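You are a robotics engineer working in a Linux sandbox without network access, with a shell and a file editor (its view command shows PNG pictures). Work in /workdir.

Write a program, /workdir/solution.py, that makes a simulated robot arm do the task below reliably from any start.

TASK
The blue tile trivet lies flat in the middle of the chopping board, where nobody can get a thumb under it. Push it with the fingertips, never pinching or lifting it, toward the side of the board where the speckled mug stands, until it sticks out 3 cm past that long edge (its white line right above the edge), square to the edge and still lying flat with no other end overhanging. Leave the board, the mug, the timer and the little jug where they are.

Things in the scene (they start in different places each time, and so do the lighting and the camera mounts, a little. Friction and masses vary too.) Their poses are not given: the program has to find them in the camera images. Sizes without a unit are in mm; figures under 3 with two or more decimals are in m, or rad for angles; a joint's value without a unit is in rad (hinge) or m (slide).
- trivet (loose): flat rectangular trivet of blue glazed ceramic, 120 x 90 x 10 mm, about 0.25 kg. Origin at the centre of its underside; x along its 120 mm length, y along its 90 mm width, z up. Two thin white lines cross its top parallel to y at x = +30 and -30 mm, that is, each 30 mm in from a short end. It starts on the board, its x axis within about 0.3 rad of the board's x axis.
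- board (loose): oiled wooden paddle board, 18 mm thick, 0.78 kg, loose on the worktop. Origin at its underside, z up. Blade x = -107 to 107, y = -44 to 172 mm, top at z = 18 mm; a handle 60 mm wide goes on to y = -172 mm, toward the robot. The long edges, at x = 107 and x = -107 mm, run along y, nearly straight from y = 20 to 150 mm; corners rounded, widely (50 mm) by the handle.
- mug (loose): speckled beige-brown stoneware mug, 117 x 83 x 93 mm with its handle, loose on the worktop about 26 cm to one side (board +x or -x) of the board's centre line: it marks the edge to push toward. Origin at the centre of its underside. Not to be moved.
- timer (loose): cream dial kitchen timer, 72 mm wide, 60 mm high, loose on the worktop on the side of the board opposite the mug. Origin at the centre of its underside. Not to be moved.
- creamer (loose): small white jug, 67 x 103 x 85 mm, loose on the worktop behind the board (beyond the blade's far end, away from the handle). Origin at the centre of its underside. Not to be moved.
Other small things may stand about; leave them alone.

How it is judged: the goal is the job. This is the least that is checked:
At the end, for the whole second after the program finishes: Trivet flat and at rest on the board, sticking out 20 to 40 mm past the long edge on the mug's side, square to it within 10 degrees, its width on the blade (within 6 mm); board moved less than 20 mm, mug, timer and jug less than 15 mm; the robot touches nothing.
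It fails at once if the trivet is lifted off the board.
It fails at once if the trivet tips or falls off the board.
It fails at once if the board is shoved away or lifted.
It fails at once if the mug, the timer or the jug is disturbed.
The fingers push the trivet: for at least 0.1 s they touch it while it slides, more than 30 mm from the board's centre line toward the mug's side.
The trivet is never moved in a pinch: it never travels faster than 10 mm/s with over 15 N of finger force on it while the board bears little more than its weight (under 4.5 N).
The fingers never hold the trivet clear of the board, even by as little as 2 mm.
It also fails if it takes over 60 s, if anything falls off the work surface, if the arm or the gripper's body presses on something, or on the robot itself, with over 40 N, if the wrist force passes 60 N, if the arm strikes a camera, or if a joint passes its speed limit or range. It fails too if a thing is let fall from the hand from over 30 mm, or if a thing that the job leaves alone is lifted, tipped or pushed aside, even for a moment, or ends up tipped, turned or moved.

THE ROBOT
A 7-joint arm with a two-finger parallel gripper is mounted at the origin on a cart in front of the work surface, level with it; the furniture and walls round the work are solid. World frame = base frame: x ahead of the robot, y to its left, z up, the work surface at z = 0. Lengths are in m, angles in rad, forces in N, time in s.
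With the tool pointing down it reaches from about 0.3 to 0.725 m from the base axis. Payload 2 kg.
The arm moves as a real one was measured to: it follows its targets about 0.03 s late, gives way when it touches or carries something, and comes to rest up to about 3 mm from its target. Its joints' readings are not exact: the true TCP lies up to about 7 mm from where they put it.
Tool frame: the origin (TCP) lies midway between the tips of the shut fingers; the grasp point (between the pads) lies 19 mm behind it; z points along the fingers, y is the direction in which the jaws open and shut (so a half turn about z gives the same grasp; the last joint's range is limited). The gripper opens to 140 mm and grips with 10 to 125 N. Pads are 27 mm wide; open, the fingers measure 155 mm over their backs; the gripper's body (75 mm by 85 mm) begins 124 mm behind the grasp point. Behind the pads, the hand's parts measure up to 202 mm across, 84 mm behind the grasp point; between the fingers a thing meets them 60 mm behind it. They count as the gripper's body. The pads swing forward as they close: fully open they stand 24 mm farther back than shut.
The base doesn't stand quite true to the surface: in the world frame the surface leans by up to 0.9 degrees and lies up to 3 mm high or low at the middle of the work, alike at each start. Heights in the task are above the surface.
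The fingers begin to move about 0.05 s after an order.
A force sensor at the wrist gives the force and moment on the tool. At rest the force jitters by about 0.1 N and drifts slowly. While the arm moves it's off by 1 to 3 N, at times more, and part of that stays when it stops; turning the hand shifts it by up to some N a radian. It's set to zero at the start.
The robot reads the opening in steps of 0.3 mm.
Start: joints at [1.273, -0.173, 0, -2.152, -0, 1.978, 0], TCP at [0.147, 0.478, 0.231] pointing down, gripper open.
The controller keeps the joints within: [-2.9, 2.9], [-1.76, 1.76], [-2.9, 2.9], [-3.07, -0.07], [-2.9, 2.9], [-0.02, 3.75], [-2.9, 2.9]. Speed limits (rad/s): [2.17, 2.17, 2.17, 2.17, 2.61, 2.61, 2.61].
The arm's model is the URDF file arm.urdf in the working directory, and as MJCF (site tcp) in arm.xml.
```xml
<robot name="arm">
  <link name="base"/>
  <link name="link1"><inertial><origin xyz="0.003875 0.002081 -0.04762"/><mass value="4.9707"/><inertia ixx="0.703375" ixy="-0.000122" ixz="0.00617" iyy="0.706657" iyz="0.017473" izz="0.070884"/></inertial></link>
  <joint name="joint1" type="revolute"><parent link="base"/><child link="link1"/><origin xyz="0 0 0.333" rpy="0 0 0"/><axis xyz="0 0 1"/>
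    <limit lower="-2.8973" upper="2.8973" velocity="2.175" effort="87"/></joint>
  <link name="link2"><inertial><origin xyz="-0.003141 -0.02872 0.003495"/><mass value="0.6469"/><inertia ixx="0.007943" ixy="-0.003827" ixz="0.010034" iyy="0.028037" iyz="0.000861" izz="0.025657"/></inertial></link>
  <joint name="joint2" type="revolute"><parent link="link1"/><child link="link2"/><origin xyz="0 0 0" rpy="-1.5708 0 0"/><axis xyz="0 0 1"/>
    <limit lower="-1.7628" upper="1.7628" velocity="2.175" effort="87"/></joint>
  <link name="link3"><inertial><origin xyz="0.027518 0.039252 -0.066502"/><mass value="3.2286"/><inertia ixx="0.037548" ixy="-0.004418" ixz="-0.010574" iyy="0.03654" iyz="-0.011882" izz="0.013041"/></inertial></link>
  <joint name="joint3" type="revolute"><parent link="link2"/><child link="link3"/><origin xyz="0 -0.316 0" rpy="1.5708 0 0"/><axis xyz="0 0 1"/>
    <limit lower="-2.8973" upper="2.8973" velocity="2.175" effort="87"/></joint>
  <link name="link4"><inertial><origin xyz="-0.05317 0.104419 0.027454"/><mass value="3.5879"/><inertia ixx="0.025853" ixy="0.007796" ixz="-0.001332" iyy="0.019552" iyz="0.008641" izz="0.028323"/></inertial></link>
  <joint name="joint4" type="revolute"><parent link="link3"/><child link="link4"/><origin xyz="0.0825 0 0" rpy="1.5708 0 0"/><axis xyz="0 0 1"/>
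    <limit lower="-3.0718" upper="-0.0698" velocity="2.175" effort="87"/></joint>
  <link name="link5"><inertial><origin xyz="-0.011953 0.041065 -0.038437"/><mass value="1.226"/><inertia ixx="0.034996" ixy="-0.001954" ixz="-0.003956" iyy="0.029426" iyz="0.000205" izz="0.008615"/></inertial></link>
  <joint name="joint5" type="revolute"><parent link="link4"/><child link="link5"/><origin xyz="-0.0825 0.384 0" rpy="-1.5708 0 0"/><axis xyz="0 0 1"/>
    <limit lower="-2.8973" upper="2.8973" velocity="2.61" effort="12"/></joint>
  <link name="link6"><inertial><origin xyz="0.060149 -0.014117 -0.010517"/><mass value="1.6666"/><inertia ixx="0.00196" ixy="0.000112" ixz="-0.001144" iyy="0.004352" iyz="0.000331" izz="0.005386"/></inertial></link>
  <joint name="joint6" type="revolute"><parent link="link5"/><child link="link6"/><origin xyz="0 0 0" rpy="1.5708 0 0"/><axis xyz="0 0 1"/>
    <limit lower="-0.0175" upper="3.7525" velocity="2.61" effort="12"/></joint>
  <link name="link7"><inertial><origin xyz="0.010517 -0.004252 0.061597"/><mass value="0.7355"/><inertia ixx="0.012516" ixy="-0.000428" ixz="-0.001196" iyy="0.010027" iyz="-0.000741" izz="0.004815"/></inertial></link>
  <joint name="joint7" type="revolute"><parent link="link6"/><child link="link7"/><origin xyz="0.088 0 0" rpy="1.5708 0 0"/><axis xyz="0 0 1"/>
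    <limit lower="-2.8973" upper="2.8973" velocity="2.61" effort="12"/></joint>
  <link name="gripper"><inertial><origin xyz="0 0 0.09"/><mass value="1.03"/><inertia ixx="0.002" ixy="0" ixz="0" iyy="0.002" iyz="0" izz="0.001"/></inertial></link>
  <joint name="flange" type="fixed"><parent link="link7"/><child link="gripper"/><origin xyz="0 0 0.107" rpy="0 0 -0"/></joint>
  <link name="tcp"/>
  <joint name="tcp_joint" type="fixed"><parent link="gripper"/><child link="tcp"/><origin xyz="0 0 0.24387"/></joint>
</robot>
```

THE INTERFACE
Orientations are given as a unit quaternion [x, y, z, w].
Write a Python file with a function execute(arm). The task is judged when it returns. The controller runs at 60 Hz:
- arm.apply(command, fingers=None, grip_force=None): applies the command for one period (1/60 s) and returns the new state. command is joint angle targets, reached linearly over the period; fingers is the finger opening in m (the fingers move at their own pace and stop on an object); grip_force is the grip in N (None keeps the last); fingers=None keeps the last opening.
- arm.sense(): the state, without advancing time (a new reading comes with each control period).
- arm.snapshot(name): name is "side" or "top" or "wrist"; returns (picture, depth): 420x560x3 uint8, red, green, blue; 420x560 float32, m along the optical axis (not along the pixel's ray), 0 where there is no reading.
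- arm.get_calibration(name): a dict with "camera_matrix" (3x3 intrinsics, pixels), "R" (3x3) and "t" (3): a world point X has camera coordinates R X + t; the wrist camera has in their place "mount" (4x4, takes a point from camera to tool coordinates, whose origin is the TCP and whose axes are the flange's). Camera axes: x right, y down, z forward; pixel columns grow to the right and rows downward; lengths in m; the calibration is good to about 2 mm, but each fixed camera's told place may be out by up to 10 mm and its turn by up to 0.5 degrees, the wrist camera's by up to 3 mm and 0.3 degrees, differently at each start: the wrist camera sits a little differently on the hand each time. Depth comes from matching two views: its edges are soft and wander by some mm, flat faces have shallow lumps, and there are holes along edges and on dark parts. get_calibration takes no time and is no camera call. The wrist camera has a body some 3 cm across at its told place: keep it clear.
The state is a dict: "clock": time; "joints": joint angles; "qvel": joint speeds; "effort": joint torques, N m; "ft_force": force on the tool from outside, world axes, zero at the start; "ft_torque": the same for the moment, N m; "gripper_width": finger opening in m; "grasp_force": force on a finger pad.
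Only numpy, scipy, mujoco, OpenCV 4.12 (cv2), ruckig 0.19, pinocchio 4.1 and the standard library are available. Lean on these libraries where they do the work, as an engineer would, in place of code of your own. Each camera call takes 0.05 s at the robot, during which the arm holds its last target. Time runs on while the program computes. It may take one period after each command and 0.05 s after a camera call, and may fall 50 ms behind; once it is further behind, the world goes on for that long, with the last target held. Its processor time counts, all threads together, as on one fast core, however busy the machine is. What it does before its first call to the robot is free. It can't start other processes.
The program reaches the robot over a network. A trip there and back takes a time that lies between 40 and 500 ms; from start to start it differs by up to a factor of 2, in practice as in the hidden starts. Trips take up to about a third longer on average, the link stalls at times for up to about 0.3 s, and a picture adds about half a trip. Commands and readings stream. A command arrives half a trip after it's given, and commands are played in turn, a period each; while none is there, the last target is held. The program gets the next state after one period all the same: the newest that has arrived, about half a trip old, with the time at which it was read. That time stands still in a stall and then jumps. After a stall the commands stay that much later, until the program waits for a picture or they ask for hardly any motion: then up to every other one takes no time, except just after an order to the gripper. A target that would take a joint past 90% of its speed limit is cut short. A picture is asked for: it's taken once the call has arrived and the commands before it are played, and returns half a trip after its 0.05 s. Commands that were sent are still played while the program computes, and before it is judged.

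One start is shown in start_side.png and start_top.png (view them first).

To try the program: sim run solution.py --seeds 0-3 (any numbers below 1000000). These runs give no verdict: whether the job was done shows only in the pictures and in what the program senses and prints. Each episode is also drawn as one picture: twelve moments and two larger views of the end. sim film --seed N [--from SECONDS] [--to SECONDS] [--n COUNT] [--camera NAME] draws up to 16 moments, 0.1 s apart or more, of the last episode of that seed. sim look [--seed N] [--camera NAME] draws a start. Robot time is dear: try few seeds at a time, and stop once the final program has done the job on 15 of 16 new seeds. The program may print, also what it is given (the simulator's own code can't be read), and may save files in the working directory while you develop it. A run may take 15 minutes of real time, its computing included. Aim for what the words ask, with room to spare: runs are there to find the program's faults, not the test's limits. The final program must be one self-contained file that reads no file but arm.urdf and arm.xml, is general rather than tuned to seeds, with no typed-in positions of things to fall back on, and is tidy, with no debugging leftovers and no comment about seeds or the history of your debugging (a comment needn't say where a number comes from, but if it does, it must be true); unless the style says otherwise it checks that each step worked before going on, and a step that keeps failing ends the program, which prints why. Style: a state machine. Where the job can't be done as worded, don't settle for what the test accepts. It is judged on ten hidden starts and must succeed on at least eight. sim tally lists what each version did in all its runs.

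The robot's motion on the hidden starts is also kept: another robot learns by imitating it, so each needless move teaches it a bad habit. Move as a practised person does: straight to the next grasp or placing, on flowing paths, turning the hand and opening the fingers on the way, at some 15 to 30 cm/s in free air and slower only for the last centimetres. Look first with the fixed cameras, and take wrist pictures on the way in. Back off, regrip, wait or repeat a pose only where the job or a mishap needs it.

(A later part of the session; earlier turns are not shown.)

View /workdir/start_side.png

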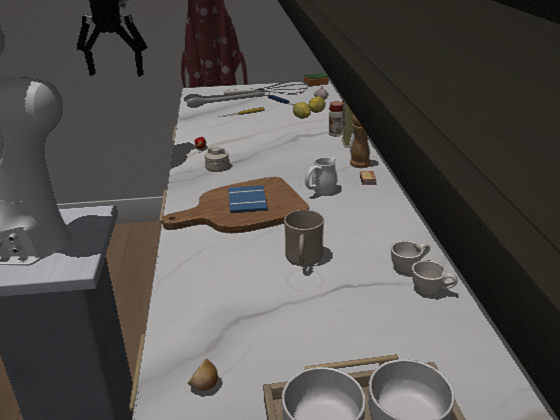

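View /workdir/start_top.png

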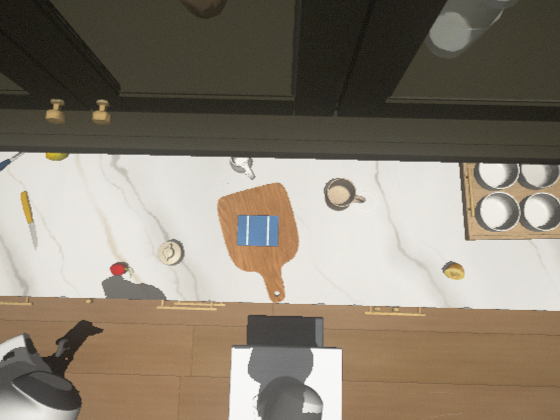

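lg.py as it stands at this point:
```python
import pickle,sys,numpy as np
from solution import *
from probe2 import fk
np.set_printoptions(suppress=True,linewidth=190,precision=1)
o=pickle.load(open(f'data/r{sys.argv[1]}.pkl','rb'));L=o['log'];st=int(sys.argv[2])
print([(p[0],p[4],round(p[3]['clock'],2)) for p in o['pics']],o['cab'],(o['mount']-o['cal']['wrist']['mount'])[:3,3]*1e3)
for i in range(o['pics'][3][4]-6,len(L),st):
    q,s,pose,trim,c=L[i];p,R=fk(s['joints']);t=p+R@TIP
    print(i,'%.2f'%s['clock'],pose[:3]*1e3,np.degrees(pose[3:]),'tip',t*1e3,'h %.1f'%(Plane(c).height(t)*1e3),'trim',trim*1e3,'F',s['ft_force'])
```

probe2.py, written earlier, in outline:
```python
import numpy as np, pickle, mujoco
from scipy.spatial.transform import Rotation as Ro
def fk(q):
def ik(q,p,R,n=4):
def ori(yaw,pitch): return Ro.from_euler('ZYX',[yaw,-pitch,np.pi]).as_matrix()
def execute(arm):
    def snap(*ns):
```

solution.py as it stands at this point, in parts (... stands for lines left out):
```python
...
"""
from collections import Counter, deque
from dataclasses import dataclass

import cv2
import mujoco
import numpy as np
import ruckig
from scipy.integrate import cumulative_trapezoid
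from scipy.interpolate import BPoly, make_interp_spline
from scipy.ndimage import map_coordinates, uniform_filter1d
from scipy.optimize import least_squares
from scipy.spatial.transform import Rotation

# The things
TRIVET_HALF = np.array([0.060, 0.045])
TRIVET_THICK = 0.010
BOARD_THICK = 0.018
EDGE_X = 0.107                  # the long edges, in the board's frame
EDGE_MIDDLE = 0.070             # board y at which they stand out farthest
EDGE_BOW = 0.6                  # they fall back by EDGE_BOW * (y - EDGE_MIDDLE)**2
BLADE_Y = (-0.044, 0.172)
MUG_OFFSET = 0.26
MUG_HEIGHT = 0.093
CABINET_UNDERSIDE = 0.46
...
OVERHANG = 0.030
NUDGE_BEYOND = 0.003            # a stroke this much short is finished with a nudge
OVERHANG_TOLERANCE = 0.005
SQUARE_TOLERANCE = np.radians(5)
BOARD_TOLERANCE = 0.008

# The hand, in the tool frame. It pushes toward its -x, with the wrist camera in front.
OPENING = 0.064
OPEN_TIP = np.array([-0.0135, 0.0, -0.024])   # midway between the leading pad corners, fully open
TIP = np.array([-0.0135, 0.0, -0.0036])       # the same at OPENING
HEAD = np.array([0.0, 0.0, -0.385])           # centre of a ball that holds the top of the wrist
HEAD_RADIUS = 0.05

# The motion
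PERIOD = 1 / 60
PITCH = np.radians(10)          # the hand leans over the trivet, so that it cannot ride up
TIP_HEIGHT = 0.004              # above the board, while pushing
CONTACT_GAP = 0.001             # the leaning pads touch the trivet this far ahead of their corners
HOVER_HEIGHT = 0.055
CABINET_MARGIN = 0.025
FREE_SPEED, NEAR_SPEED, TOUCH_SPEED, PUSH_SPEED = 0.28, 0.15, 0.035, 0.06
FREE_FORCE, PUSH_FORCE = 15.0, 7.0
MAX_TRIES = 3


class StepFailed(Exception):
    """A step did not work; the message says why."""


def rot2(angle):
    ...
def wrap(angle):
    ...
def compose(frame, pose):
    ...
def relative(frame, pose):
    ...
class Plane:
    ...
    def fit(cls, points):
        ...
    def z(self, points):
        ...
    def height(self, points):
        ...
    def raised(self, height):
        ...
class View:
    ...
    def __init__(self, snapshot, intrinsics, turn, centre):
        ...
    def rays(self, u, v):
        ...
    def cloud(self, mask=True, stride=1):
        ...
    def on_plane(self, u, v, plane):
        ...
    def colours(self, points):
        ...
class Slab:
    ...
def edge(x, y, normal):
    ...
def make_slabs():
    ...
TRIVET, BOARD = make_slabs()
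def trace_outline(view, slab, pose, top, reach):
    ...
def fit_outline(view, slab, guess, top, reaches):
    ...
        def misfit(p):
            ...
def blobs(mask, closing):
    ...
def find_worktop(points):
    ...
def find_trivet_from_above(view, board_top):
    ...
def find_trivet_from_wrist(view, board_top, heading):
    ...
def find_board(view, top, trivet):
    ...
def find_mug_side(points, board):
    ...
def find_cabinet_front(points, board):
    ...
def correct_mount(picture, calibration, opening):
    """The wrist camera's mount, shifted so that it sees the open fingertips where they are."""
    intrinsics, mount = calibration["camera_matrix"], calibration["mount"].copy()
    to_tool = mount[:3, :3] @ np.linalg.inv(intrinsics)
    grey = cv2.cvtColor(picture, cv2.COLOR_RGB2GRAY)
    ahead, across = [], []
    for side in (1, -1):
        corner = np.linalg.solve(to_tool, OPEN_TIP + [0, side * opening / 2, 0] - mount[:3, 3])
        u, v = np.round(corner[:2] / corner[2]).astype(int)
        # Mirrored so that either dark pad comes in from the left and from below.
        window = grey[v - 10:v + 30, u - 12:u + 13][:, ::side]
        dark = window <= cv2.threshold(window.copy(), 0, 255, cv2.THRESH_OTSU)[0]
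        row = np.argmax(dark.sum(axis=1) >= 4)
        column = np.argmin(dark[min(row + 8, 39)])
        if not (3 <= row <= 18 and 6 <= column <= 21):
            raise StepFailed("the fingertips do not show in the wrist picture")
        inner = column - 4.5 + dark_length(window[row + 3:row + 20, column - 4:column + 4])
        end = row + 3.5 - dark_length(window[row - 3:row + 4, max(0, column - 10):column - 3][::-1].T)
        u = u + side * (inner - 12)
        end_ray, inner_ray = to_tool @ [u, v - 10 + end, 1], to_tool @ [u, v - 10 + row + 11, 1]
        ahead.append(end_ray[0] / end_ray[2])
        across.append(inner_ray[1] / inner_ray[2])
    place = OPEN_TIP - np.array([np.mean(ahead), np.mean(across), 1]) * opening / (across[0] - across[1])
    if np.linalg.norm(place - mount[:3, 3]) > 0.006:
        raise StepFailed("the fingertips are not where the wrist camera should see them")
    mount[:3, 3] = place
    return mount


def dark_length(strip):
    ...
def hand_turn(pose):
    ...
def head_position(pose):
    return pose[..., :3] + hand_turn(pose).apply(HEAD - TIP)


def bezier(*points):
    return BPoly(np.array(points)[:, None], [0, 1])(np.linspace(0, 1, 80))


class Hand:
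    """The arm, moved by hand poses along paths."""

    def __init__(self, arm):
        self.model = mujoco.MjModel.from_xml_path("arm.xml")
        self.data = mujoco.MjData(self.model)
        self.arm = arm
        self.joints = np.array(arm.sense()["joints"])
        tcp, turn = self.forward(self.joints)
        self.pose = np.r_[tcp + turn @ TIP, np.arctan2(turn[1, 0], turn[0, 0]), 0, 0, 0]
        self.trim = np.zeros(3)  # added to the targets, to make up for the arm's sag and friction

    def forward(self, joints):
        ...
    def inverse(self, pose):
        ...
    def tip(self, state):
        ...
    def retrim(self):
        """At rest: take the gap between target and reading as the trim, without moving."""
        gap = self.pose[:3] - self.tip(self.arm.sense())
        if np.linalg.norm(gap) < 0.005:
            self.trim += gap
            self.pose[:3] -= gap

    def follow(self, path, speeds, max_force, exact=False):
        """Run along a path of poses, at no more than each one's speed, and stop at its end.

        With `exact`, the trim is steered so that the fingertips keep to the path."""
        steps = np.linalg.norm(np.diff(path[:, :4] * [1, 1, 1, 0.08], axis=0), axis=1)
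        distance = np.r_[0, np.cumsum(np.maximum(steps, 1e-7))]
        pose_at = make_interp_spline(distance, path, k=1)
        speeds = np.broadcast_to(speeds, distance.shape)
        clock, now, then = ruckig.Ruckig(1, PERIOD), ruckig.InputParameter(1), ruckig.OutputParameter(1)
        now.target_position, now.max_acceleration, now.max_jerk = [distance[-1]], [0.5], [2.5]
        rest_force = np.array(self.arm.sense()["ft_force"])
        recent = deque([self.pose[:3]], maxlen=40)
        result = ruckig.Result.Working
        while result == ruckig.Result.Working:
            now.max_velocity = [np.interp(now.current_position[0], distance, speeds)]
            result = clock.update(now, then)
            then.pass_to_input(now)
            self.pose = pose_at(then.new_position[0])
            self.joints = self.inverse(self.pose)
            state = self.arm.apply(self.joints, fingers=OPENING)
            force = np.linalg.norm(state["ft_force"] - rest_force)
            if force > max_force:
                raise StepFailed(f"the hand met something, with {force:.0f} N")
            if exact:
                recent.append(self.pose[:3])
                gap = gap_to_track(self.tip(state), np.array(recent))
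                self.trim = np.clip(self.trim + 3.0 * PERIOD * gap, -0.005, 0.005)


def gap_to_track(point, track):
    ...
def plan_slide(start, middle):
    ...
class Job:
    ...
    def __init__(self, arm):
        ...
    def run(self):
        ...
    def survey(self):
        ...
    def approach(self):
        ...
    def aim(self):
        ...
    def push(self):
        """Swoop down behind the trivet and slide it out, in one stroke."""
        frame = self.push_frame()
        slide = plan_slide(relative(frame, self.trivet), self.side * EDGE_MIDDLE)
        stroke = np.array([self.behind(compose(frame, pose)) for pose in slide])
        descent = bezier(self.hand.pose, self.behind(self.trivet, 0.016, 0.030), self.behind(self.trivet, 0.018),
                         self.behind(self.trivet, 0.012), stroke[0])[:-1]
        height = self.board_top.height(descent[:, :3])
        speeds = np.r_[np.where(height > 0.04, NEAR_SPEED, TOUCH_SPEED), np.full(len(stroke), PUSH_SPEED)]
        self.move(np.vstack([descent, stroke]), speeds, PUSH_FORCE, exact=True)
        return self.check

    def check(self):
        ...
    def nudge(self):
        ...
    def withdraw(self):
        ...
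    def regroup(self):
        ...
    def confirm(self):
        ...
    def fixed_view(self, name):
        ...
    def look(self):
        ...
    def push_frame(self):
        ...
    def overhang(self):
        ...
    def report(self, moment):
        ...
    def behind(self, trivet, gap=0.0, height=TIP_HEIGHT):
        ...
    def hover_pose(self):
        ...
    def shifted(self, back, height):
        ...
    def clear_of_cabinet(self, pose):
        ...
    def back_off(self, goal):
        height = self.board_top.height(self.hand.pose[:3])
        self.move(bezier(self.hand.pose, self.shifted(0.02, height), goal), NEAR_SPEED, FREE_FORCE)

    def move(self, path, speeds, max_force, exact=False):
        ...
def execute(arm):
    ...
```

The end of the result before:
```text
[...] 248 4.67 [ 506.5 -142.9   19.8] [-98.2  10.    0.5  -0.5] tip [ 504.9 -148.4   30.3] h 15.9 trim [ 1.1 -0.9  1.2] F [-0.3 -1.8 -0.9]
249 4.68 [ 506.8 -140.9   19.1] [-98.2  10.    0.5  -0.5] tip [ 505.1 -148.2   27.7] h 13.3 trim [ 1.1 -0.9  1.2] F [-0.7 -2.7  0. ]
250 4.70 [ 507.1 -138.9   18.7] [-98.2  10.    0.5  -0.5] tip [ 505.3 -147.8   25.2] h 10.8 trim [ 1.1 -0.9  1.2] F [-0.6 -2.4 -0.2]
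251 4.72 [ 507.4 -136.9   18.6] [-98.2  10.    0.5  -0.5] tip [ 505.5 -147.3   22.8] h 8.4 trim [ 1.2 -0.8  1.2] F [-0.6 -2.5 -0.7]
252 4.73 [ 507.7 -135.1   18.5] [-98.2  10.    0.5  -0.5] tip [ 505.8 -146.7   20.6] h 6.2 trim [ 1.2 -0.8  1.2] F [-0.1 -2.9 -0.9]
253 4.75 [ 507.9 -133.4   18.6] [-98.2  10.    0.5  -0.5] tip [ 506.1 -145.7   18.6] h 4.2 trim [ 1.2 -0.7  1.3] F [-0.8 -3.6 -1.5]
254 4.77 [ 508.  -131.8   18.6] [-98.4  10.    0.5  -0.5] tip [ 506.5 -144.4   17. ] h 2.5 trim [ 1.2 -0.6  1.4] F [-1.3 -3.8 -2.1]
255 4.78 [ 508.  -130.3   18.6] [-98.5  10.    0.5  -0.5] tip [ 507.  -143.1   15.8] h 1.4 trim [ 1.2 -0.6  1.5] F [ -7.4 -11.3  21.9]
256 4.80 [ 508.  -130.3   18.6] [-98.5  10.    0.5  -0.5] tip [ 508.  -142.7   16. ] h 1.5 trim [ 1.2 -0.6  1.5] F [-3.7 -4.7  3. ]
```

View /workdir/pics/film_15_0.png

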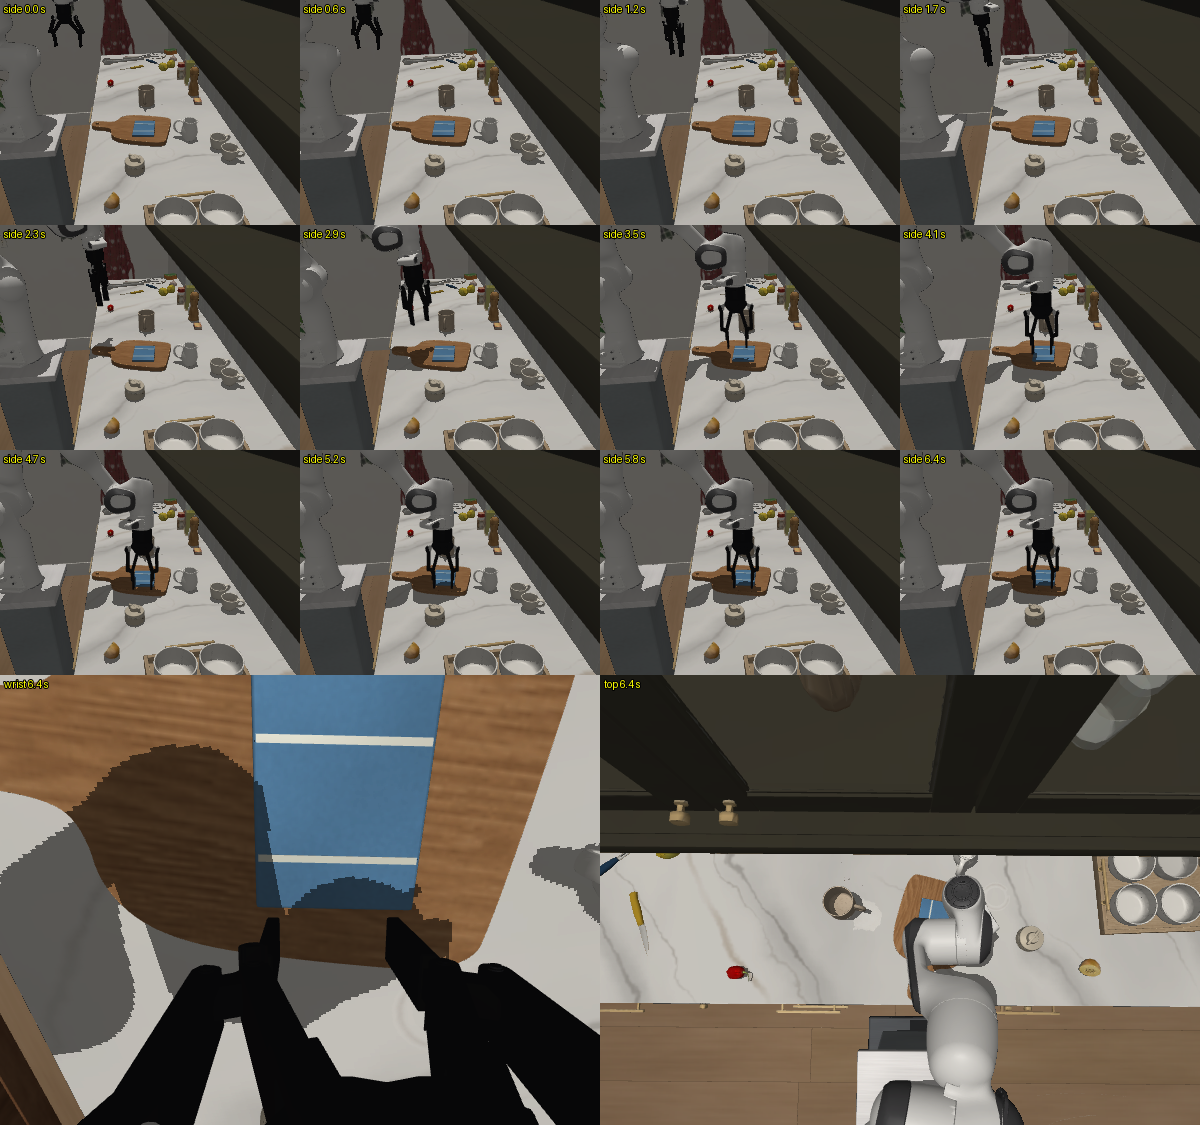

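```bash
cd /workdir; cat > t2.py <<'E'
from solution import *
import pickle
np.set_printoptions(suppress=True,linewidth=170,precision=2)
A=[]
for k in range(12):
    d=pickle.load(open(f'data/p{k}.pkl','rb'))
    try: A.append((correct_mount(d['wrist'][0],d['wrist_cal'],d['s1']['gripper_width'])-d['wrist_cal']['mount'])[:3,3]*1e3)
    except StepFailed as e: print(k,e)
print(np.array(A).T,np.mean(A,0))
g=cv2.cvtColor(d['wrist'][0],cv2.COLOR_RGB2GRAY).astype(float)
print(g[250:262,187:197].mean(0),g[250:262,436:446].mean(0))
E
python t2.py; python lg.py 11703 1 | tail -8
```

```text
3 the fingertips do not show in the wrist picture
[[-0.69 -1.2   0.87  1.54  0.55  2.86  0.64 -0.05  1.03 -0.66 -1.36]
 [ 0.36  0.36 -0.35 -0.25  0.53  0.45 -0.96 -1.12  1.07 -2.34  0.95]
 [ 1.77  0.72  2.28 -1.3   3.18  0.04  1.94  1.8   1.62 -0.51  0.1 ]] [ 0.32 -0.12  1.06]
[  5.67   6.     7.83   5.33   6.58   7.42   3.67  32.42 110.42 187.67] [123.67 124.58 123.92 110.08  71.42  28.83   8.     8.42  12.67  10.92]
241 4.47 [ 471.  -111.5   20.1] [-118.9   10.     0.5   -0.9] tip [ 466.  -119.4   25.3] h 9.5 trim [ 1.1 -0.9  0.9] F [-1.6 -0.3 -0.5]
242 4.48 [ 472.1 -109.5   20. ] [-118.9   10.     0.5   -0.9] tip [ 466.4 -118.8   22.8] h 7.0 trim [ 1.2 -0.9  0.9] F [-1.6 -1.2 -0.4]
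243 4.50 [ 473.1 -107.6   20. ] [-118.9   10.     0.5   -0.9] tip [ 467.1 -117.9   20.6] h 4.8 trim [ 1.2 -0.8  0.9] F [-2.5 -0.9 -0.7]
244 4.52 [ 474.3 -106.    20. ] [-118.7   10.     0.5   -0.9] tip [ 467.9 -116.7   18.7] h 2.8 trim [ 1.3 -0.7  1. ] F [-2.3 -1.9 -1.1]
245 4.53 [ 475.6 -104.5   20. ] [-118.3   10.     0.5   -0.9] tip [ 468.9 -115.2   17.1] h 1.2 trim [ 1.3 -0.7  1.2] F [-2.4 -2.1 -2.1]
246 4.55 [ 476.7 -103.2   20.1] [-117.9   10.     0.5   -0.9] tip [ 470.1 -113.5   16. ] h 0.1 trim [ 1.4 -0.6  1.4] F [-5.4 -7.6 12.8]
247 4.57 [ 476.7 -103.2   20.1] [-117.9   10.     0.5   -0.9] tip [ 471.1 -112.7   15.9] h -0.0 trim [ 1.4 -0.6  1.4] F [-6.6 -5.4  8.5]
248 4.58 [ 476.7 -103.2   20.1] [-117.9   10.     0.5   -0.9] tip [ 472.1 -111.8   16.5] h 0.5 trim [ 1.4 -0.6  1.4] F [-1.8 -3.  -1.8]
```

```bash
cd /workdir; python lg.py 11703 100 | head -1; cat > t3.py <<'E'
from solution import *
import pickle
np.set_printoptions(suppress=True,linewidth=170,precision=2)
d=pickle.load(open(f'data/p3.pkl','rb'));c=d['wrist_cal'];mount=c['mount'];to_tool = mount[:3, :3] @ np.linalg.inv(c['camera_matrix'])
grey=cv2.cvtColor(d['wrist'][0],cv2.COLOR_RGB2GRAY)
for side in(1,-1):
        corner = np.linalg.solve(to_tool, OPEN_TIP + [0, side * .14 / 2, 0] - mount[:3, 3])
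        u, v = np.round(corner[:2] / corner[2]).astype(int)
        window = grey[v - 10:v + 30, u - 12:u + 13][:, ::side];print(u,v,cv2.threshold(window.copy(), 0, 255, cv2.THRESH_OTSU)[0]);print(window[::3])
E
python t3.py
```

```text
[('top', 0, 0.09), ('side', 0, 0.21), ('wrist', 0, 0.32), ('wrist', 206, 3.87), ('side', 249, 4.7), ('top', 249, 4.8)] 0.5857458358236258 [-1.2  0.4  0.7]
192 239 117.0
[[216 217 218 214 218 217 216 215 215 212 218 219 215 218 216 216 217 218 217 213 190 140  99  82  81]
 [219 214 214 216 216 217 218 219 214 216 219 218 217 216 216 216 216 217 217 220 212 191 148 104  81]
 [217 217 214 214 213 218 214 218 219 217 217 217 218 215 216 215 219 216 217 216 221 218 192 151 106]
 [220 220 220 218 219 221 219 220 217 219 218 216 216 217 219 214 217 216 219 218 217 218 210 198 158]
 [ 66  66  66  67  67  65  65  92 148 199 217 218 213 218 213 218 219 214 215 216 217 218 218 215 199]
 [  7   6  11  15  21  17   8  40 109 183 216 217 217 214 216 218 220 217 216 219 216 218 219 219 218]
 [ 15  10   0  24   8   9  20  22  93 181 219 221 217 218 216 214 214 219 216 216 215 216 220 218 215]
 [ 14   0  17   1  20   8   0  18  88 178 215 221 217 215 218 215 218 217 216 218 213 214 217 217 216]
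 [ 17   4   1  12   4  16   0  10  83 180 219 221 216 216 216 218 216 216 215 216 218 214 218 216 218]
 [ 18   7   5  11   0  21  10   1  61 141 203 217 220 218 215 214 217 215 218 217 217 215 218 214 217]
 [  6   6  17   3  12  17   0   0  44 128 193 216 218 220 219 214 215 216 215 218 217 217 218 219 217]
 [ 16  11   3   7   0   6   0  12  41 107 190 217 217 218 218 214 215 215 216 220 217 216 217 215 218]
 [ 17  15  20  10   0   9   0   2  23  93 182 216 219 217 214 218 216 217 219 219 217 218 218 219 214]
 [ 20   5   4   8   4   0   1   1  10  86 181 220 220 217 214 216 218 217 217 217 216 215 220 217 214]]
440 239 73.0
[[112 110 110 115 113 108 113 115 117 117 116 115 117 118 118 116 116 117 120 120 121 115 115 119 121]
 [111 113 109 109 104 114 114 115 116 115 117 120 119 113 120 118 117 117 116 117 121 116 118 116 114]
 [111 110 109 106 112 114 117 115 116 119 119 115 116 121 116 118 111 113 113 118 116 116 116 118 117]
 [105 117 105 111 114 121 117 119 119 115 116 116 120 122 118 116 116 116 120 118 118 116 118 120 115]
 [109  95  73  43  42  45  40  49  49  49  43  48  49  43  53  68 102 113 117 118 118 118 119 115 115]
 [ 36  36  38  32  45  45  32  40  29  35  37  34  32  30  33  45  85 121 121 120 120 118 115 115 117]
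 [ 33  39  35  34  38  36  35  35  34  38  39  31  32  38  34  48  88 113 120 116 122 121 116 119 117]
 [ 32  32  35  37  37  36  46  38  36  31  37  35  30  41  33  38  46  89 115 122 116 119 118 112 119]
 [ 35  34  28  38  38  32  39  36  31  36  31  31  36  36  34  29  46  88 115 118 114 116 115 120 118]
 [ 33  33  29  32  33  33  28  35  35  32  37  39  35  41  34  37  44  88 113 118 119 118 115 120 119]
 [ 25  36  34  36  37  30  33  33  35  39  33  36  29  35  36  25  44  86 116 119 123 117 115 121 115]
 [ 29  34  28  34  26  29  33  33  31  24  40  35  33  35  32  32  34  47  86 120 122 120 118 118 117]
 [ 32  27  31  37  25  27  33  29  31  27  30  30  33  30  29  33  33  45  88 117 123 119 117 117 119]
 [ 30  29  25  37  34  32  30  36  37  30  38  27  38  35  38  27  28  43  85 113 118 115 115 116 117]]
```

```bash
cd /workdir; python - <<'E'
s=open('solution.py').read()
def rep(a,b):
    global s
    assert s.count(a)==1,a
    s=s.replace(a,b)
rep("import ruckig\n","")
rep("import map_coordinates,","import label, map_coordinates,")
rep("0.0, -0.024])","0.0, -0.025])")
rep("""        dark = window <= cv2.threshold(window.copy(), 0, 255, cv2.THRESH_OTSU)[0]
        row = np.argmax(dark.sum(axis=1) >= 4)
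        column = np.argmin(dark[min(row + 8, 39)])
""","""        patches = label(window <= cv2.threshold(window.copy(), 0, 255, cv2.THRESH_OTSU)[0])[0]
        pad = patches == patches[-1, 0]
        row = np.argmax(pad.sum(axis=1) >= 4)
        column = np.argmin(pad[min(row + 8, 39)])
""")
a=s.index("    def follow(");b=s.index("            if exact:")
s=s[:a]+'''    def follow(self, path, speeds, max_force, exact=False):
        """Run along a path of poses, at no more than each one's speed, and stop at its end.

        With `exact`, the trim is steered so that the fingertips keep to the path."""
        recent = deque([self.pose[:3]], maxlen=40)
        for pose in timed(path, speeds):
            self.joints, self.pose = self.inverse(pose), pose
            state = self.arm.apply(self.joints, fingers=OPENING)
            force = np.linalg.norm(state["ft_force"] - self.free_force)
            if force > max_force:
                raise StepFailed(f"the hand met something, with {force:.0f} N")
'''+s[b:]
rep('''class Hand:
''','''def timed(path, speeds):
    """The poses along a path, one per period, from rest to rest, braking ahead of slow stretches."""
    steps = np.maximum(np.linalg.norm(np.diff(path[:, :4] * [1, 1, 1, 0.08], axis=0), axis=1), 1e-7)
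    distance = np.r_[0, np.cumsum(steps)]
    limit = np.r_[0, np.broadcast_to(speeds, len(path))[1:-1], 0]**2
    gain = 2 * ACCELERATION * distance
    speed = np.sqrt(np.minimum(np.minimum.accumulate(limit - gain) + gain,
                               np.minimum.accumulate((limit + gain)[::-1])[::-1] - gain).clip(0))
    times = np.r_[0, np.cumsum(2 * steps / (speed[1:] + speed[:-1]))]
    ticks = np.arange(-SMOOTHING / 2, times[-1] + SMOOTHING / 2 + PERIOD, PERIOD)
    covered = uniform_filter1d(np.interp(ticks, times, distance), int(SMOOTHING / PERIOD) | 1, mode="nearest")
    return make_interp_spline(distance, path, k=1)(covered)


class Hand:
''')
rep('''        self.trim = np.zeros(3)  # added to the targets, to make up for the arm's sag and friction
''','''        self.trim = np.zeros(3)         # added to the targets, to make up for sag and friction
        self.free_force = np.zeros(3)   # what the sensor reads while the hand touches nothing
''')
rep('''        """At rest: take the gap between target and reading as the trim, without moving."""
        gap = self.pose[:3] - self.tip(self.arm.sense())
''','''        """At rest in free air: zero the force, and take the gap to the target into the trim."""
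        state = self.arm.sense()
        self.free_force = np.array(state["ft_force"])
        gap = self.pose[:3] - self.tip(state)
''')
rep("""FREE_SPEED, NEAR_SPEED, TOUCH_SPEED, PUSH_SPEED = 0.28, 0.15, 0.035, 0.06
FREE_FORCE, PUSH_FORCE = 15.0, 7.0
""","""FREE_SPEED, NEAR_SPEED, TOUCH_SPEED, PUSH_SPEED = 0.28, 0.15, 0.04, 0.06
ACCELERATION = 0.4
SMOOTHING = 0.2                 # s over which changes of acceleration are spread
FREE_FORCE, PUSH_FORCE, BACK_OFF_FORCE = 15.0, 7.0, 40.0
""")
rep("height > 0.04, NEAR_SPEED","height > 0.018, NEAR_SPEED")
rep("goal), NEAR_SPEED, FREE_FORCE)","goal), NEAR_SPEED, BACK_OFF_FORCE)")
open('solution.py','w').write(s)
E
python t2.py;cat solution.py tail.txt > dev.py; sim run dev.py --seeds 0,2
```

```text
[[-0.7  -1.2   0.87 -0.49  1.54  0.55  2.86  0.64 -0.05  1.03 -0.66 -1.36]
 [ 0.38  0.36 -0.35 -2.37 -0.25  0.53  0.45 -0.96 -1.12  1.07 -2.34  0.95]
 [ 0.74 -0.28  1.28  0.34 -2.3   2.18 -0.96  0.94  0.8   0.62 -1.51 -0.9 ]] [ 0.25 -0.3   0.08]
[  5.67   6.     7.83   5.33   6.58   7.42   3.67  32.42 110.42 187.67] [123.67 124.58 123.92 110.08  71.42  28.83   8.     8.42  12.67  10.92]
seed 0: ran (10.02 s)
  peaks (forces smoothed over 0.04 s; joint_speed as a share of its limit): {'wrist_N': 1.88, 'joint_speed': 0.32}
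  printed:
    Start: overhang -62.5 mm, 8.0 degrees off square, at board y = 69 mm.
    Before the push: overhang -60.4 mm, 8.0 degrees off square, at board y = 67 mm.
    After the push: overhang 28.0 mm, 0.7 degrees off square, at board y = 67 mm.
    End: overhang 27.3 mm, 0.9 degrees off square, at board y = 67 mm.
    Done.
    key 56656
seed 2: ran (9.59 s)
  peaks (forces smoothed over 0.04 s; joint_speed as a share of its limit): {'wrist_N': 2.22, 'joint_speed': 0.32}
  printed:
    Start: overhang -52.2 mm, -15.1 degrees off square, at board y = 63 mm.
    Before the push: overhang -50.1 mm, -15.1 degrees off square, at board y = 63 mm.
    After the push: overhang 27.8 mm, 0.1 degrees off square, at board y = 69 mm.
    End: overhang 27.3 mm, 0.4 degrees off square, at board y = 69 mm.
    Done.
    key 11703
seed 0 drawn, picture: /workdir/pics/film_17_0.png
seed 2 drawn, picture: /workdir/pics/film_17_2.png
2 run
```

View /workdir/pics/film_17_2.png

```bash
cd /workdir; python lg.py 11703 5; cat > t4.py <<'E'
import pickle,sys
from solution import *
from probe2 import fk
np.set_printoptions(suppress=True,linewidth=190,precision=1)
for key in sys.argv[1:]:
    o=pickle.load(open(f'data/r{key}.pkl','rb'));W=[p for p in o['pics'][3:] if p[0]=='wrist'];M=o['mount'];ims=[]
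    for p,(b,t,c) in zip(W,o['looks']):
        a,R=fk(p[3]['joints']);v=View(p[1],o['cal']['wrist']['camera_matrix'],R@M[:3,:3],a+R@M[:3,3]);top=Plane(c)
        print('board',b*1e3,'trivet',t*1e3,'z',top.z(o['looks'][0][0])*1e3,'settle',(a-fk(p[2]['joints'])[0])*1e3)
        im=p[1][0].copy()
        for S,pose,pl in((TRIVET,t,top.raised(.01)),(BOARD,b,top)):
            m,s=trace_outline(v,S,pose,pl,.005);e=np.sum(((s-pose[:2])@rot2(pose[2])-m[:,:2])*m[:,2:],1)*1e3
            print('   ',S.name,[(n,int(k.sum()),e[k].mean().round(1).item(),e[k].std().round(1).item()) for n in([1,0],[-1,0],[0,1],[0,-1]) if (k:=(m[:,2:]==n).all(1)).any()])
            px=(np.c_[s,pl.z(s)]-v.centre)@v.turn@v.intrinsics.T
            for u in px: cv2.circle(im,(int(round(u[0]/u[2])),int(round(u[1]/u[2]))),1,(0,255,0),-1)
        ims.append(im[...,::-1])
    cv2.imwrite(f'pics/w{key}.png',np.hstack(ims))
E
python t4.py 56656 11703
```

View /workdir/pics/w11703.png

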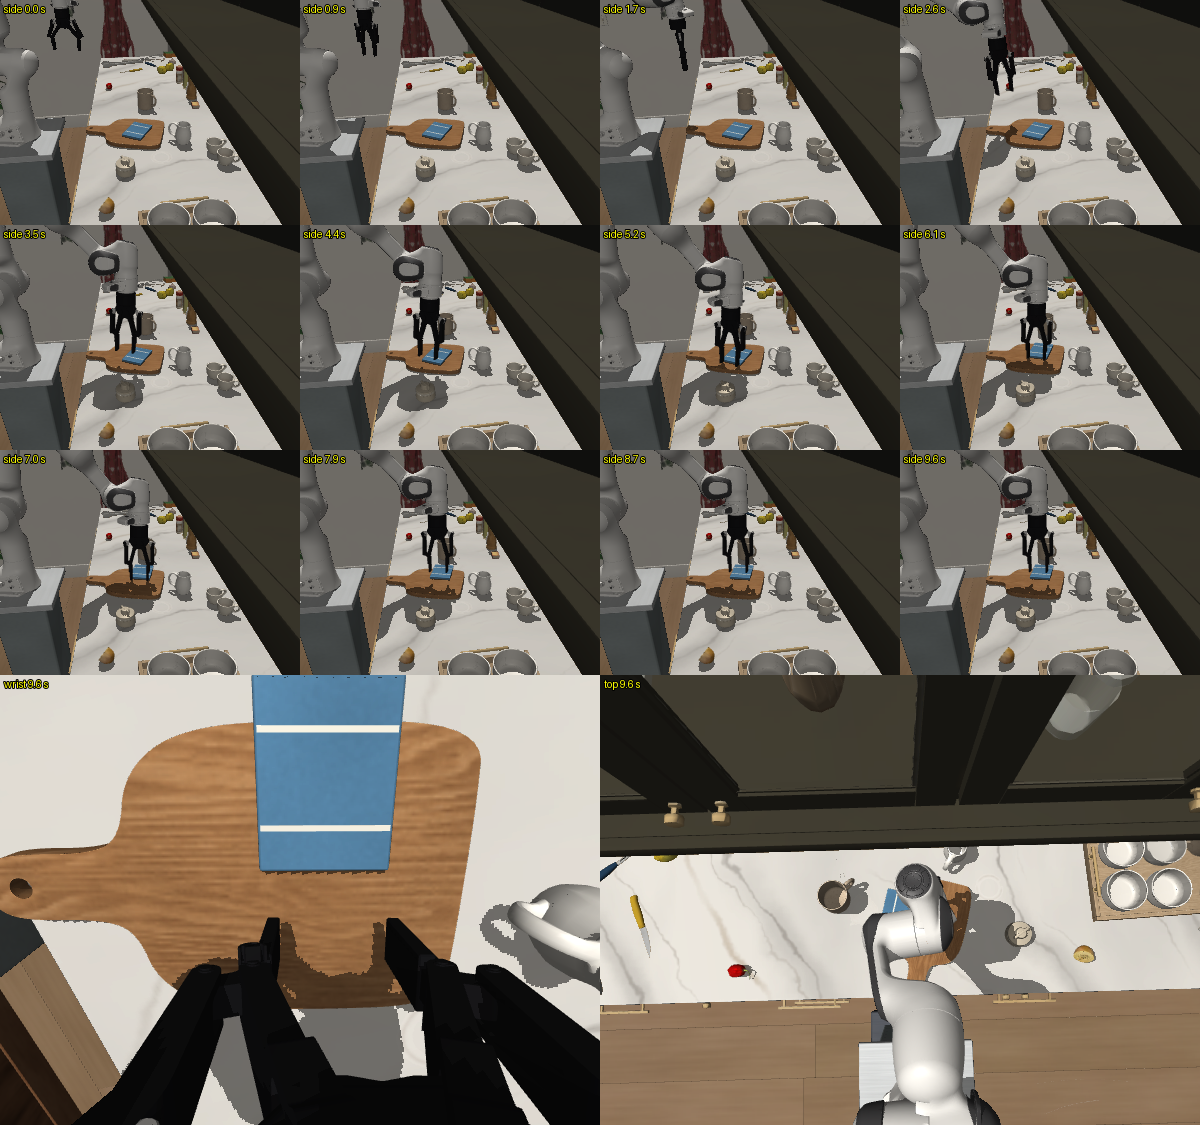

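```text
[('top', 0, 0.09), ('side', 0, 0.21), ('wrist', 0, 0.32), ('wrist', 215, 4.02), ('wrist', 384, 6.95), ('wrist', 443, 8.05), ('side', 443, 8.17), ('top', 443, 8.28)] 0.5857458358236258 [-1.2  0.4 -0.3]
209 3.82 [ 468.9 -120.7   68.1] [-119.2   10.     0.8   -0.6] tip [ 467.6 -119.4   67.8] h 55.1 trim [0. 0. 0.] F [-0.2  0.1  0.3]
214 3.90 [ 469.1 -121.2   67.7] [-119.4   10.     0.8   -0.6] tip [ 468.4 -120.3   67.4] h 54.7 trim [0. 0. 0.] F [-0.1  0.   0.3]
219 4.10 [ 468.5 -120.6   67.1] [-119.4   10.     0.8   -0.6] tip [ 468.6 -120.4   67.3] h 50.5 trim [ 0.6 -0.7  0.4] F [ 0.  -0.1  0.2]
224 4.18 [ 468.4 -120.6   66. ] [-119.4   10.     0.8   -0.6] tip [ 468.6 -120.4   67.3] h 50.4 trim [ 0.6 -0.7  0.5] F [-0.2  0.   0.5]
229 4.27 [ 468.  -120.7   62.9] [-119.3   10.     0.8   -0.6] tip [ 468.4 -120.5   66.8] h 50.0 trim [ 0.6 -0.7  0.5] F [0.3 0.  0.7]
234 4.35 [ 467.4 -120.9   57.2] [-119.2   10.     0.7   -0.7] tip [ 468.1 -120.7   64.2] h 47.4 trim [ 0.6 -0.7  0.4] F [0.1 0.1 0.9]
239 4.43 [ 466.8 -121.1   49.5] [-119.1   10.     0.6   -0.7] tip [ 467.2 -120.8   58.1] h 41.3 trim [ 0.6 -0.7  0.4] F [-0.4  0.1  1. ]
244 4.52 [ 466.4 -121.1   41.9] [-119.1   10.     0.5   -0.8] tip [ 466.1 -120.9   49.1] h 32.3 trim [ 0.7 -0.8  0.4] F [-1.2  0.2  1.2]
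249 4.60 [ 466.3 -120.8   36.3] [-119.    10.     0.5   -0.8] tip [ 465.8 -120.9   40.2] h 23.4 trim [ 0.9 -0.8  0.4] F [-0.1 -0.2 -0.4]
254 4.68 [ 466.4 -120.4   32.3] [-119.    10.     0.5   -0.8] tip [ 466.3 -120.9   34.1] h 17.3 trim [ 1.  -0.8  0.4] F [-0.5 -0.5 -0.2]
259 4.77 [ 466.7 -119.8   29. ] [-119.    10.     0.5   -0.8] tip [ 467.  -120.6   31.2] h 14.4 trim [ 0.9 -0.7  0.4] F [ 0.3  0.1 -0.3]
264 4.85 [ 467.2 -118.7   25.9] [-119.    10.     0.5   -0.9] tip [ 467.3 -120.1   29.3] h 12.5 trim [ 0.8 -0.6  0.4] F [0.1 0.1 0.2]
269 4.93 [ 468.2 -116.9   23.3] [-119.    10.     0.5   -0.9] tip [ 467.3 -119.1   26.5] h 9.7 trim [ 0.7 -0.6  0.4] F [-0.6 -0.3  0.2]
274 5.02 [ 469.5 -114.4   21.7] [-119.    10.     0.5   -0.9] tip [ 467.9 -117.3   23.2] h 6.4 trim [ 0.6 -0.5  0.5] F [-0.5 -0.1 -0.8]
279 5.10 [ 471.1 -111.5   21.1] [-119.    10.     0.5   -0.9] tip [ 469.1 -114.4   20.8] h 4.0 trim [ 0.7 -0.5  0.6] F [ 0.  -0.7 -1.3]
284 5.17 [ 472.8 -108.5   21. ] [-119.    10.     0.5   -0.9] tip [ 471.  -111.4   20.5] h 3.6 trim [ 0.8 -0.5  0.8] F [-0.4 -0.2 -0.6]
289 5.27 [ 475.2 -105.3   21. ] [-118.5   10.     0.5   -0.9] tip [ 474.1 -108.1   21.5] h 4.5 trim [ 0.7 -0.4  0.8] F [ 0.1 -0.2  0.2]
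294 5.35 [ 478.1 -101.8   21.1] [-117.5   10.     0.5   -0.9] tip [ 475.7 -105.2   21.8] h 4.8 trim [ 0.6 -0.3  0.6] F [-1. -1.  0.]
299 5.43 [481.1 -98.1  21.2] [-116.5   10.     0.5   -0.9] tip [ 478.4 -102.    21.8] h 4.7 trim [ 0.5 -0.3  0.4] F [-1.  -0.6  1.2]
304 5.52 [484.  -94.3  21.2] [-115.5   10.     0.5   -0.9] tip [481.6 -98.   21.8] h 4.6 trim [ 0.5 -0.2  0.3] F [-1.6 -1.   1.6]
309 5.60 [486.9 -90.4  21.3] [-114.5   10.     0.5   -0.9] tip [484.7 -94.   21.9] h 4.6 trim [ 0.4 -0.2  0.1] F [-0.6 -0.3  1.5]
314 5.68 [489.6 -86.6  21.4] [-113.4   10.     0.5   -0.9] tip [487.4 -90.2  21.9] h 4.6 trim [ 0.3 -0.1 -0. ] F [-0.1 -1.4  1.4]
319 5.77 [492.4 -82.6  21.5] [-112.4   10.     0.5   -0.9] tip [490.  -86.4  21.9] h 4.5 trim [ 0.3 -0.1 -0.2] F [-0.5 -1.8  2.4]
324 5.85 [495.  -78.6  21.5] [-111.4   10.     0.5   -0.9] tip [492.6 -82.5  22. ] h 4.5 trim [ 0.3 -0.  -0.3] F [-0.9 -1.7  2. ]
329 5.93 [497.6 -74.6  21.6] [-110.3   10.     0.5   -0.9] tip [495.2 -78.5  21.9] h 4.4 trim [ 0.2 -0.  -0.4] F [-1.  -2.   1.1]
334 6.02 [500.1 -70.5  21.7] [-109.3   10.     0.5   -0.9] tip [497.5 -74.3  21.7] h 4.1 trim [ 0.2 -0.  -0.5] F [-0.7 -0.9  1.3]
339 6.10 [502.5 -66.4  21.7] [-108.3   10.     0.5   -0.9] tip [500.  -70.2  21.8] h 4.1 trim [ 0.3 -0.1 -0.5] F [-0.8 -0.9  1.3]
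344 6.18 [504.9 -62.2  21.8] [-107.2   10.     0.5   -0.9] tip [502.4 -66.1  21.8] h 4.1 trim [ 0.3 -0.1 -0.5] F [-0.7 -0.5  1.4]
349 6.27 [507.1 -58.   21.9] [-106.2   10.     0.5   -0.9] tip [504.8 -62.   21.9] h 4.1 trim [ 0.4 -0.1 -0.5] F [-0.4 -2.3  1.2]
354 6.35 [509.3 -53.7  21.9] [-105.2   10.     0.5   -0.9] tip [507.  -57.8  22. ] h 4.1 trim [ 0.4 -0.1 -0.6] F [-0.7 -0.3  1.4]
359 6.43 [511.3 -49.4  22. ] [-104.2   10.     0.5   -0.9] tip [509.2 -53.6  22. ] h 4.0 trim [ 0.4 -0.1 -0.6] F [-0.3 -1.1  1.2]
364 6.52 [512.8 -44.7  22.1] [-103.9   10.     0.5   -0.9] tip [511.2 -49.3  22. ] h 4.0 trim [ 0.5 -0.2 -0.6] F [-0.5 -1.7  1.6]
369 6.60 [513.7 -40.5  22.1] [-103.8   10.     0.5   -0.9] tip [513.1 -44.8  22.1] h 4.0 trim [ 0.5 -0.2 -0.6] F [-0.8 -1.7  1.4]
374 6.68 [514.3 -38.   22.1] [-103.8   10.     0.5   -0.9] tip [514.3 -40.8  22. ] h 3.9 trim [ 0.4 -0.1 -0.6] F [-0.3 -0.7  0.8]
379 6.77 [514.4 -37.1  22.2] [-103.8   10.     0.5   -0.9] tip [514.6 -38.   21.8] h 3.7 trim [ 0.2 -0.1 -0.5] F [ 0.5 -0.3  1.2]
384 6.97 [514.5 -37.   22.2] [-103.8   10.     0.5   -0.9] tip [514.5 -37.4  21.6] h 4.0 trim [ 0.2 -0.1 -0.4] F [ 0.2 -0.4  0.5]
389 7.05 [514.4 -37.2  22.2] [-103.8   10.     0.5   -0.9] tip [514.5 -37.4  21.6] h 4.0 trim [ 0.2 -0.1 -0.4] F [ 0.  -0.6  0.5]
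394 7.13 [514.1 -38.6  22.2] [-103.8   10.     0.5   -0.9] tip [514.5 -37.5  21.6] h 4.0 trim [ 0.2 -0.1 -0.4] F [ 0.1 -0.2  0.3]
399 7.22 [513.2 -42.   23.1] [-103.8   10.     0.5   -0.9] tip [514.4 -38.1  21.6] h 4.0 trim [ 0.2 -0.1 -0.4] F [-0.2  0.7  0.2]
404 7.30 [512.1 -46.8  27. ] [-103.8   10.     0.5   -1. ] tip [514.1 -41.1  21.7] h 4.1 trim [ 0.2 -0.1 -0.4] F [ 0.2  0.8 -0.2]
409 7.38 [511.1 -50.5  35.2] [-103.8   10.     0.5   -1.1] tip [513.9 -47.1  24.1] h 6.6 trim [ 0.2 -0.1 -0.4] F [-0.2  0.2 -1.9]
414 7.47 [510.7 -52.2  45.8] [-103.8   10.     0.5   -1.4] tip [513.7 -53.1  32.5] h 15.0 trim [ 0.2 -0.1 -0.4] F [ 0.2 -1.3 -1.6]
419 7.55 [510.7 -52.5  56. ] [-103.8   10.     0.5   -1.6] tip [513.3 -55.   45.7] h 28.3 trim [ 0.2 -0.1 -0.4] F [ 0.1 -0.8  0.3]
424 7.63 [510.7 -52.2  64. ] [-103.8   10.     0.5   -1.7] tip [512.7 -54.1  58.5] h 41.1 trim [ 0.2 -0.1 -0.4] F [ 0.  -0.3  1.1]
429 7.72 [510.8 -51.8  69. ] [-103.8   10.     0.5   -1.9] tip [512.  -52.8  66.4] h 49.0 trim [ 0.2 -0.1 -0.4] F [-0.2  0.   0.6]
434 7.80 [510.9 -51.6  71.5] [-103.8   10.     0.5   -1.9] tip [511.6 -52.4  69.5] h 52.1 trim [ 0.2 -0.1 -0.4] F [-0.5  0.3  0.4]
439 7.88 [510.9 -51.5  72.3] [-103.8   10.     0.5   -1.9] tip [511.6 -52.4  70.2] h 52.8 trim [ 0.2 -0.1 -0.4] F [-0.4 -0.2 -0.1]
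board [ 455.6  -41.7 4429.7] trivet [ 516.6  -73.4 1427.6] z 15.925940802440637 settle [ 0.3 -0.5 -0.2]
    trivet [([-1, 0], 24, 0.0, 0.1), ([0, 1], 22, -0.3, 0.1), ([0, -1], 22, -0.3, 0.1)]
    board [([1, 0], 49, -0.0, 0.3), ([0, 1], 18, -0.0, 0.3)]
board [ 456.   -39.4 4422.3] trivet [ 541.8   13.2 7575.5] z 16.07170611679775 settle [-0.   0.  -0.1]
    trivet [([-1, 0], 20, 0.0, 0.1), ([0, 1], 22, -0.5, 0.2), ([0, -1], 22, -0.5, 0.2)]
    board [([1, 0], 29, 0.7, 0.4), ([-1, 0], 16, 3.4, 0.5), ([0, 1], 13, -0.0, 0.5)]
board [ 456.3  -39.  4418.7] trivet [ 541.9   12.8 7576.3] z 16.174913166590542 settle [-0. -0.  0.]
    trivet [([-1, 0], 24, 0.0, 0.1), ([0, 1], 22, -0.5, 0.2), ([0, -1], 22, -0.5, 0.2)]
    board [([1, 0], 31, 0.8, 0.3), ([-1, 0], 20, 2.8, 0.8), ([0, 1], 19, -0.1, 0.7)]
board [  442.6   -35.7 -1812.5] trivet [ 503.1  -53.8 1065. ] z 17.08793746787104 settle [ 0.1 -0.3 -0.2]
    trivet [([-1, 0], 24, 0.0, 0.1), ([0, 1], 22, -0.7, 0.1), ([0, -1], 22, -0.7, 0.1)]
    board [([1, 0], 45, -0.0, 0.4), ([0, 1], 14, -0.0, 0.3)]
board [  442.3   -32.8 -1814.1] trivet [ 527.7   23.1 1329.7] z 16.547589576012733 settle [-0.1 -0.1 -0.2]
    trivet [([-1, 0], 20, -0.0, 0.2), ([0, 1], 22, -0.9, 0.1), ([0, -1], 22, -0.9, 0.1)]
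    board [([1, 0], 29, 0.9, 0.3), ([-1, 0], 20, 2.1, 0.6), ([0, 1], 13, -0.0, 0.5)]
board [  442.9   -32.9 -1818.3] trivet [ 528.2   22.3 1330.2] z 17.07200550846704 settle [-0.  -0.   0.1]
    trivet [([-1, 0], 24, 0.0, 0.1), ([0, 1], 22, -0.8, 0.2), ([0, -1], 22, -0.8, 0.1)]
    board [([1, 0], 32, 0.6, 0.3), ([-1, 0], 20, 1.7, 0.7), ([0, 1], 19, -0.1, 0.6)]
```

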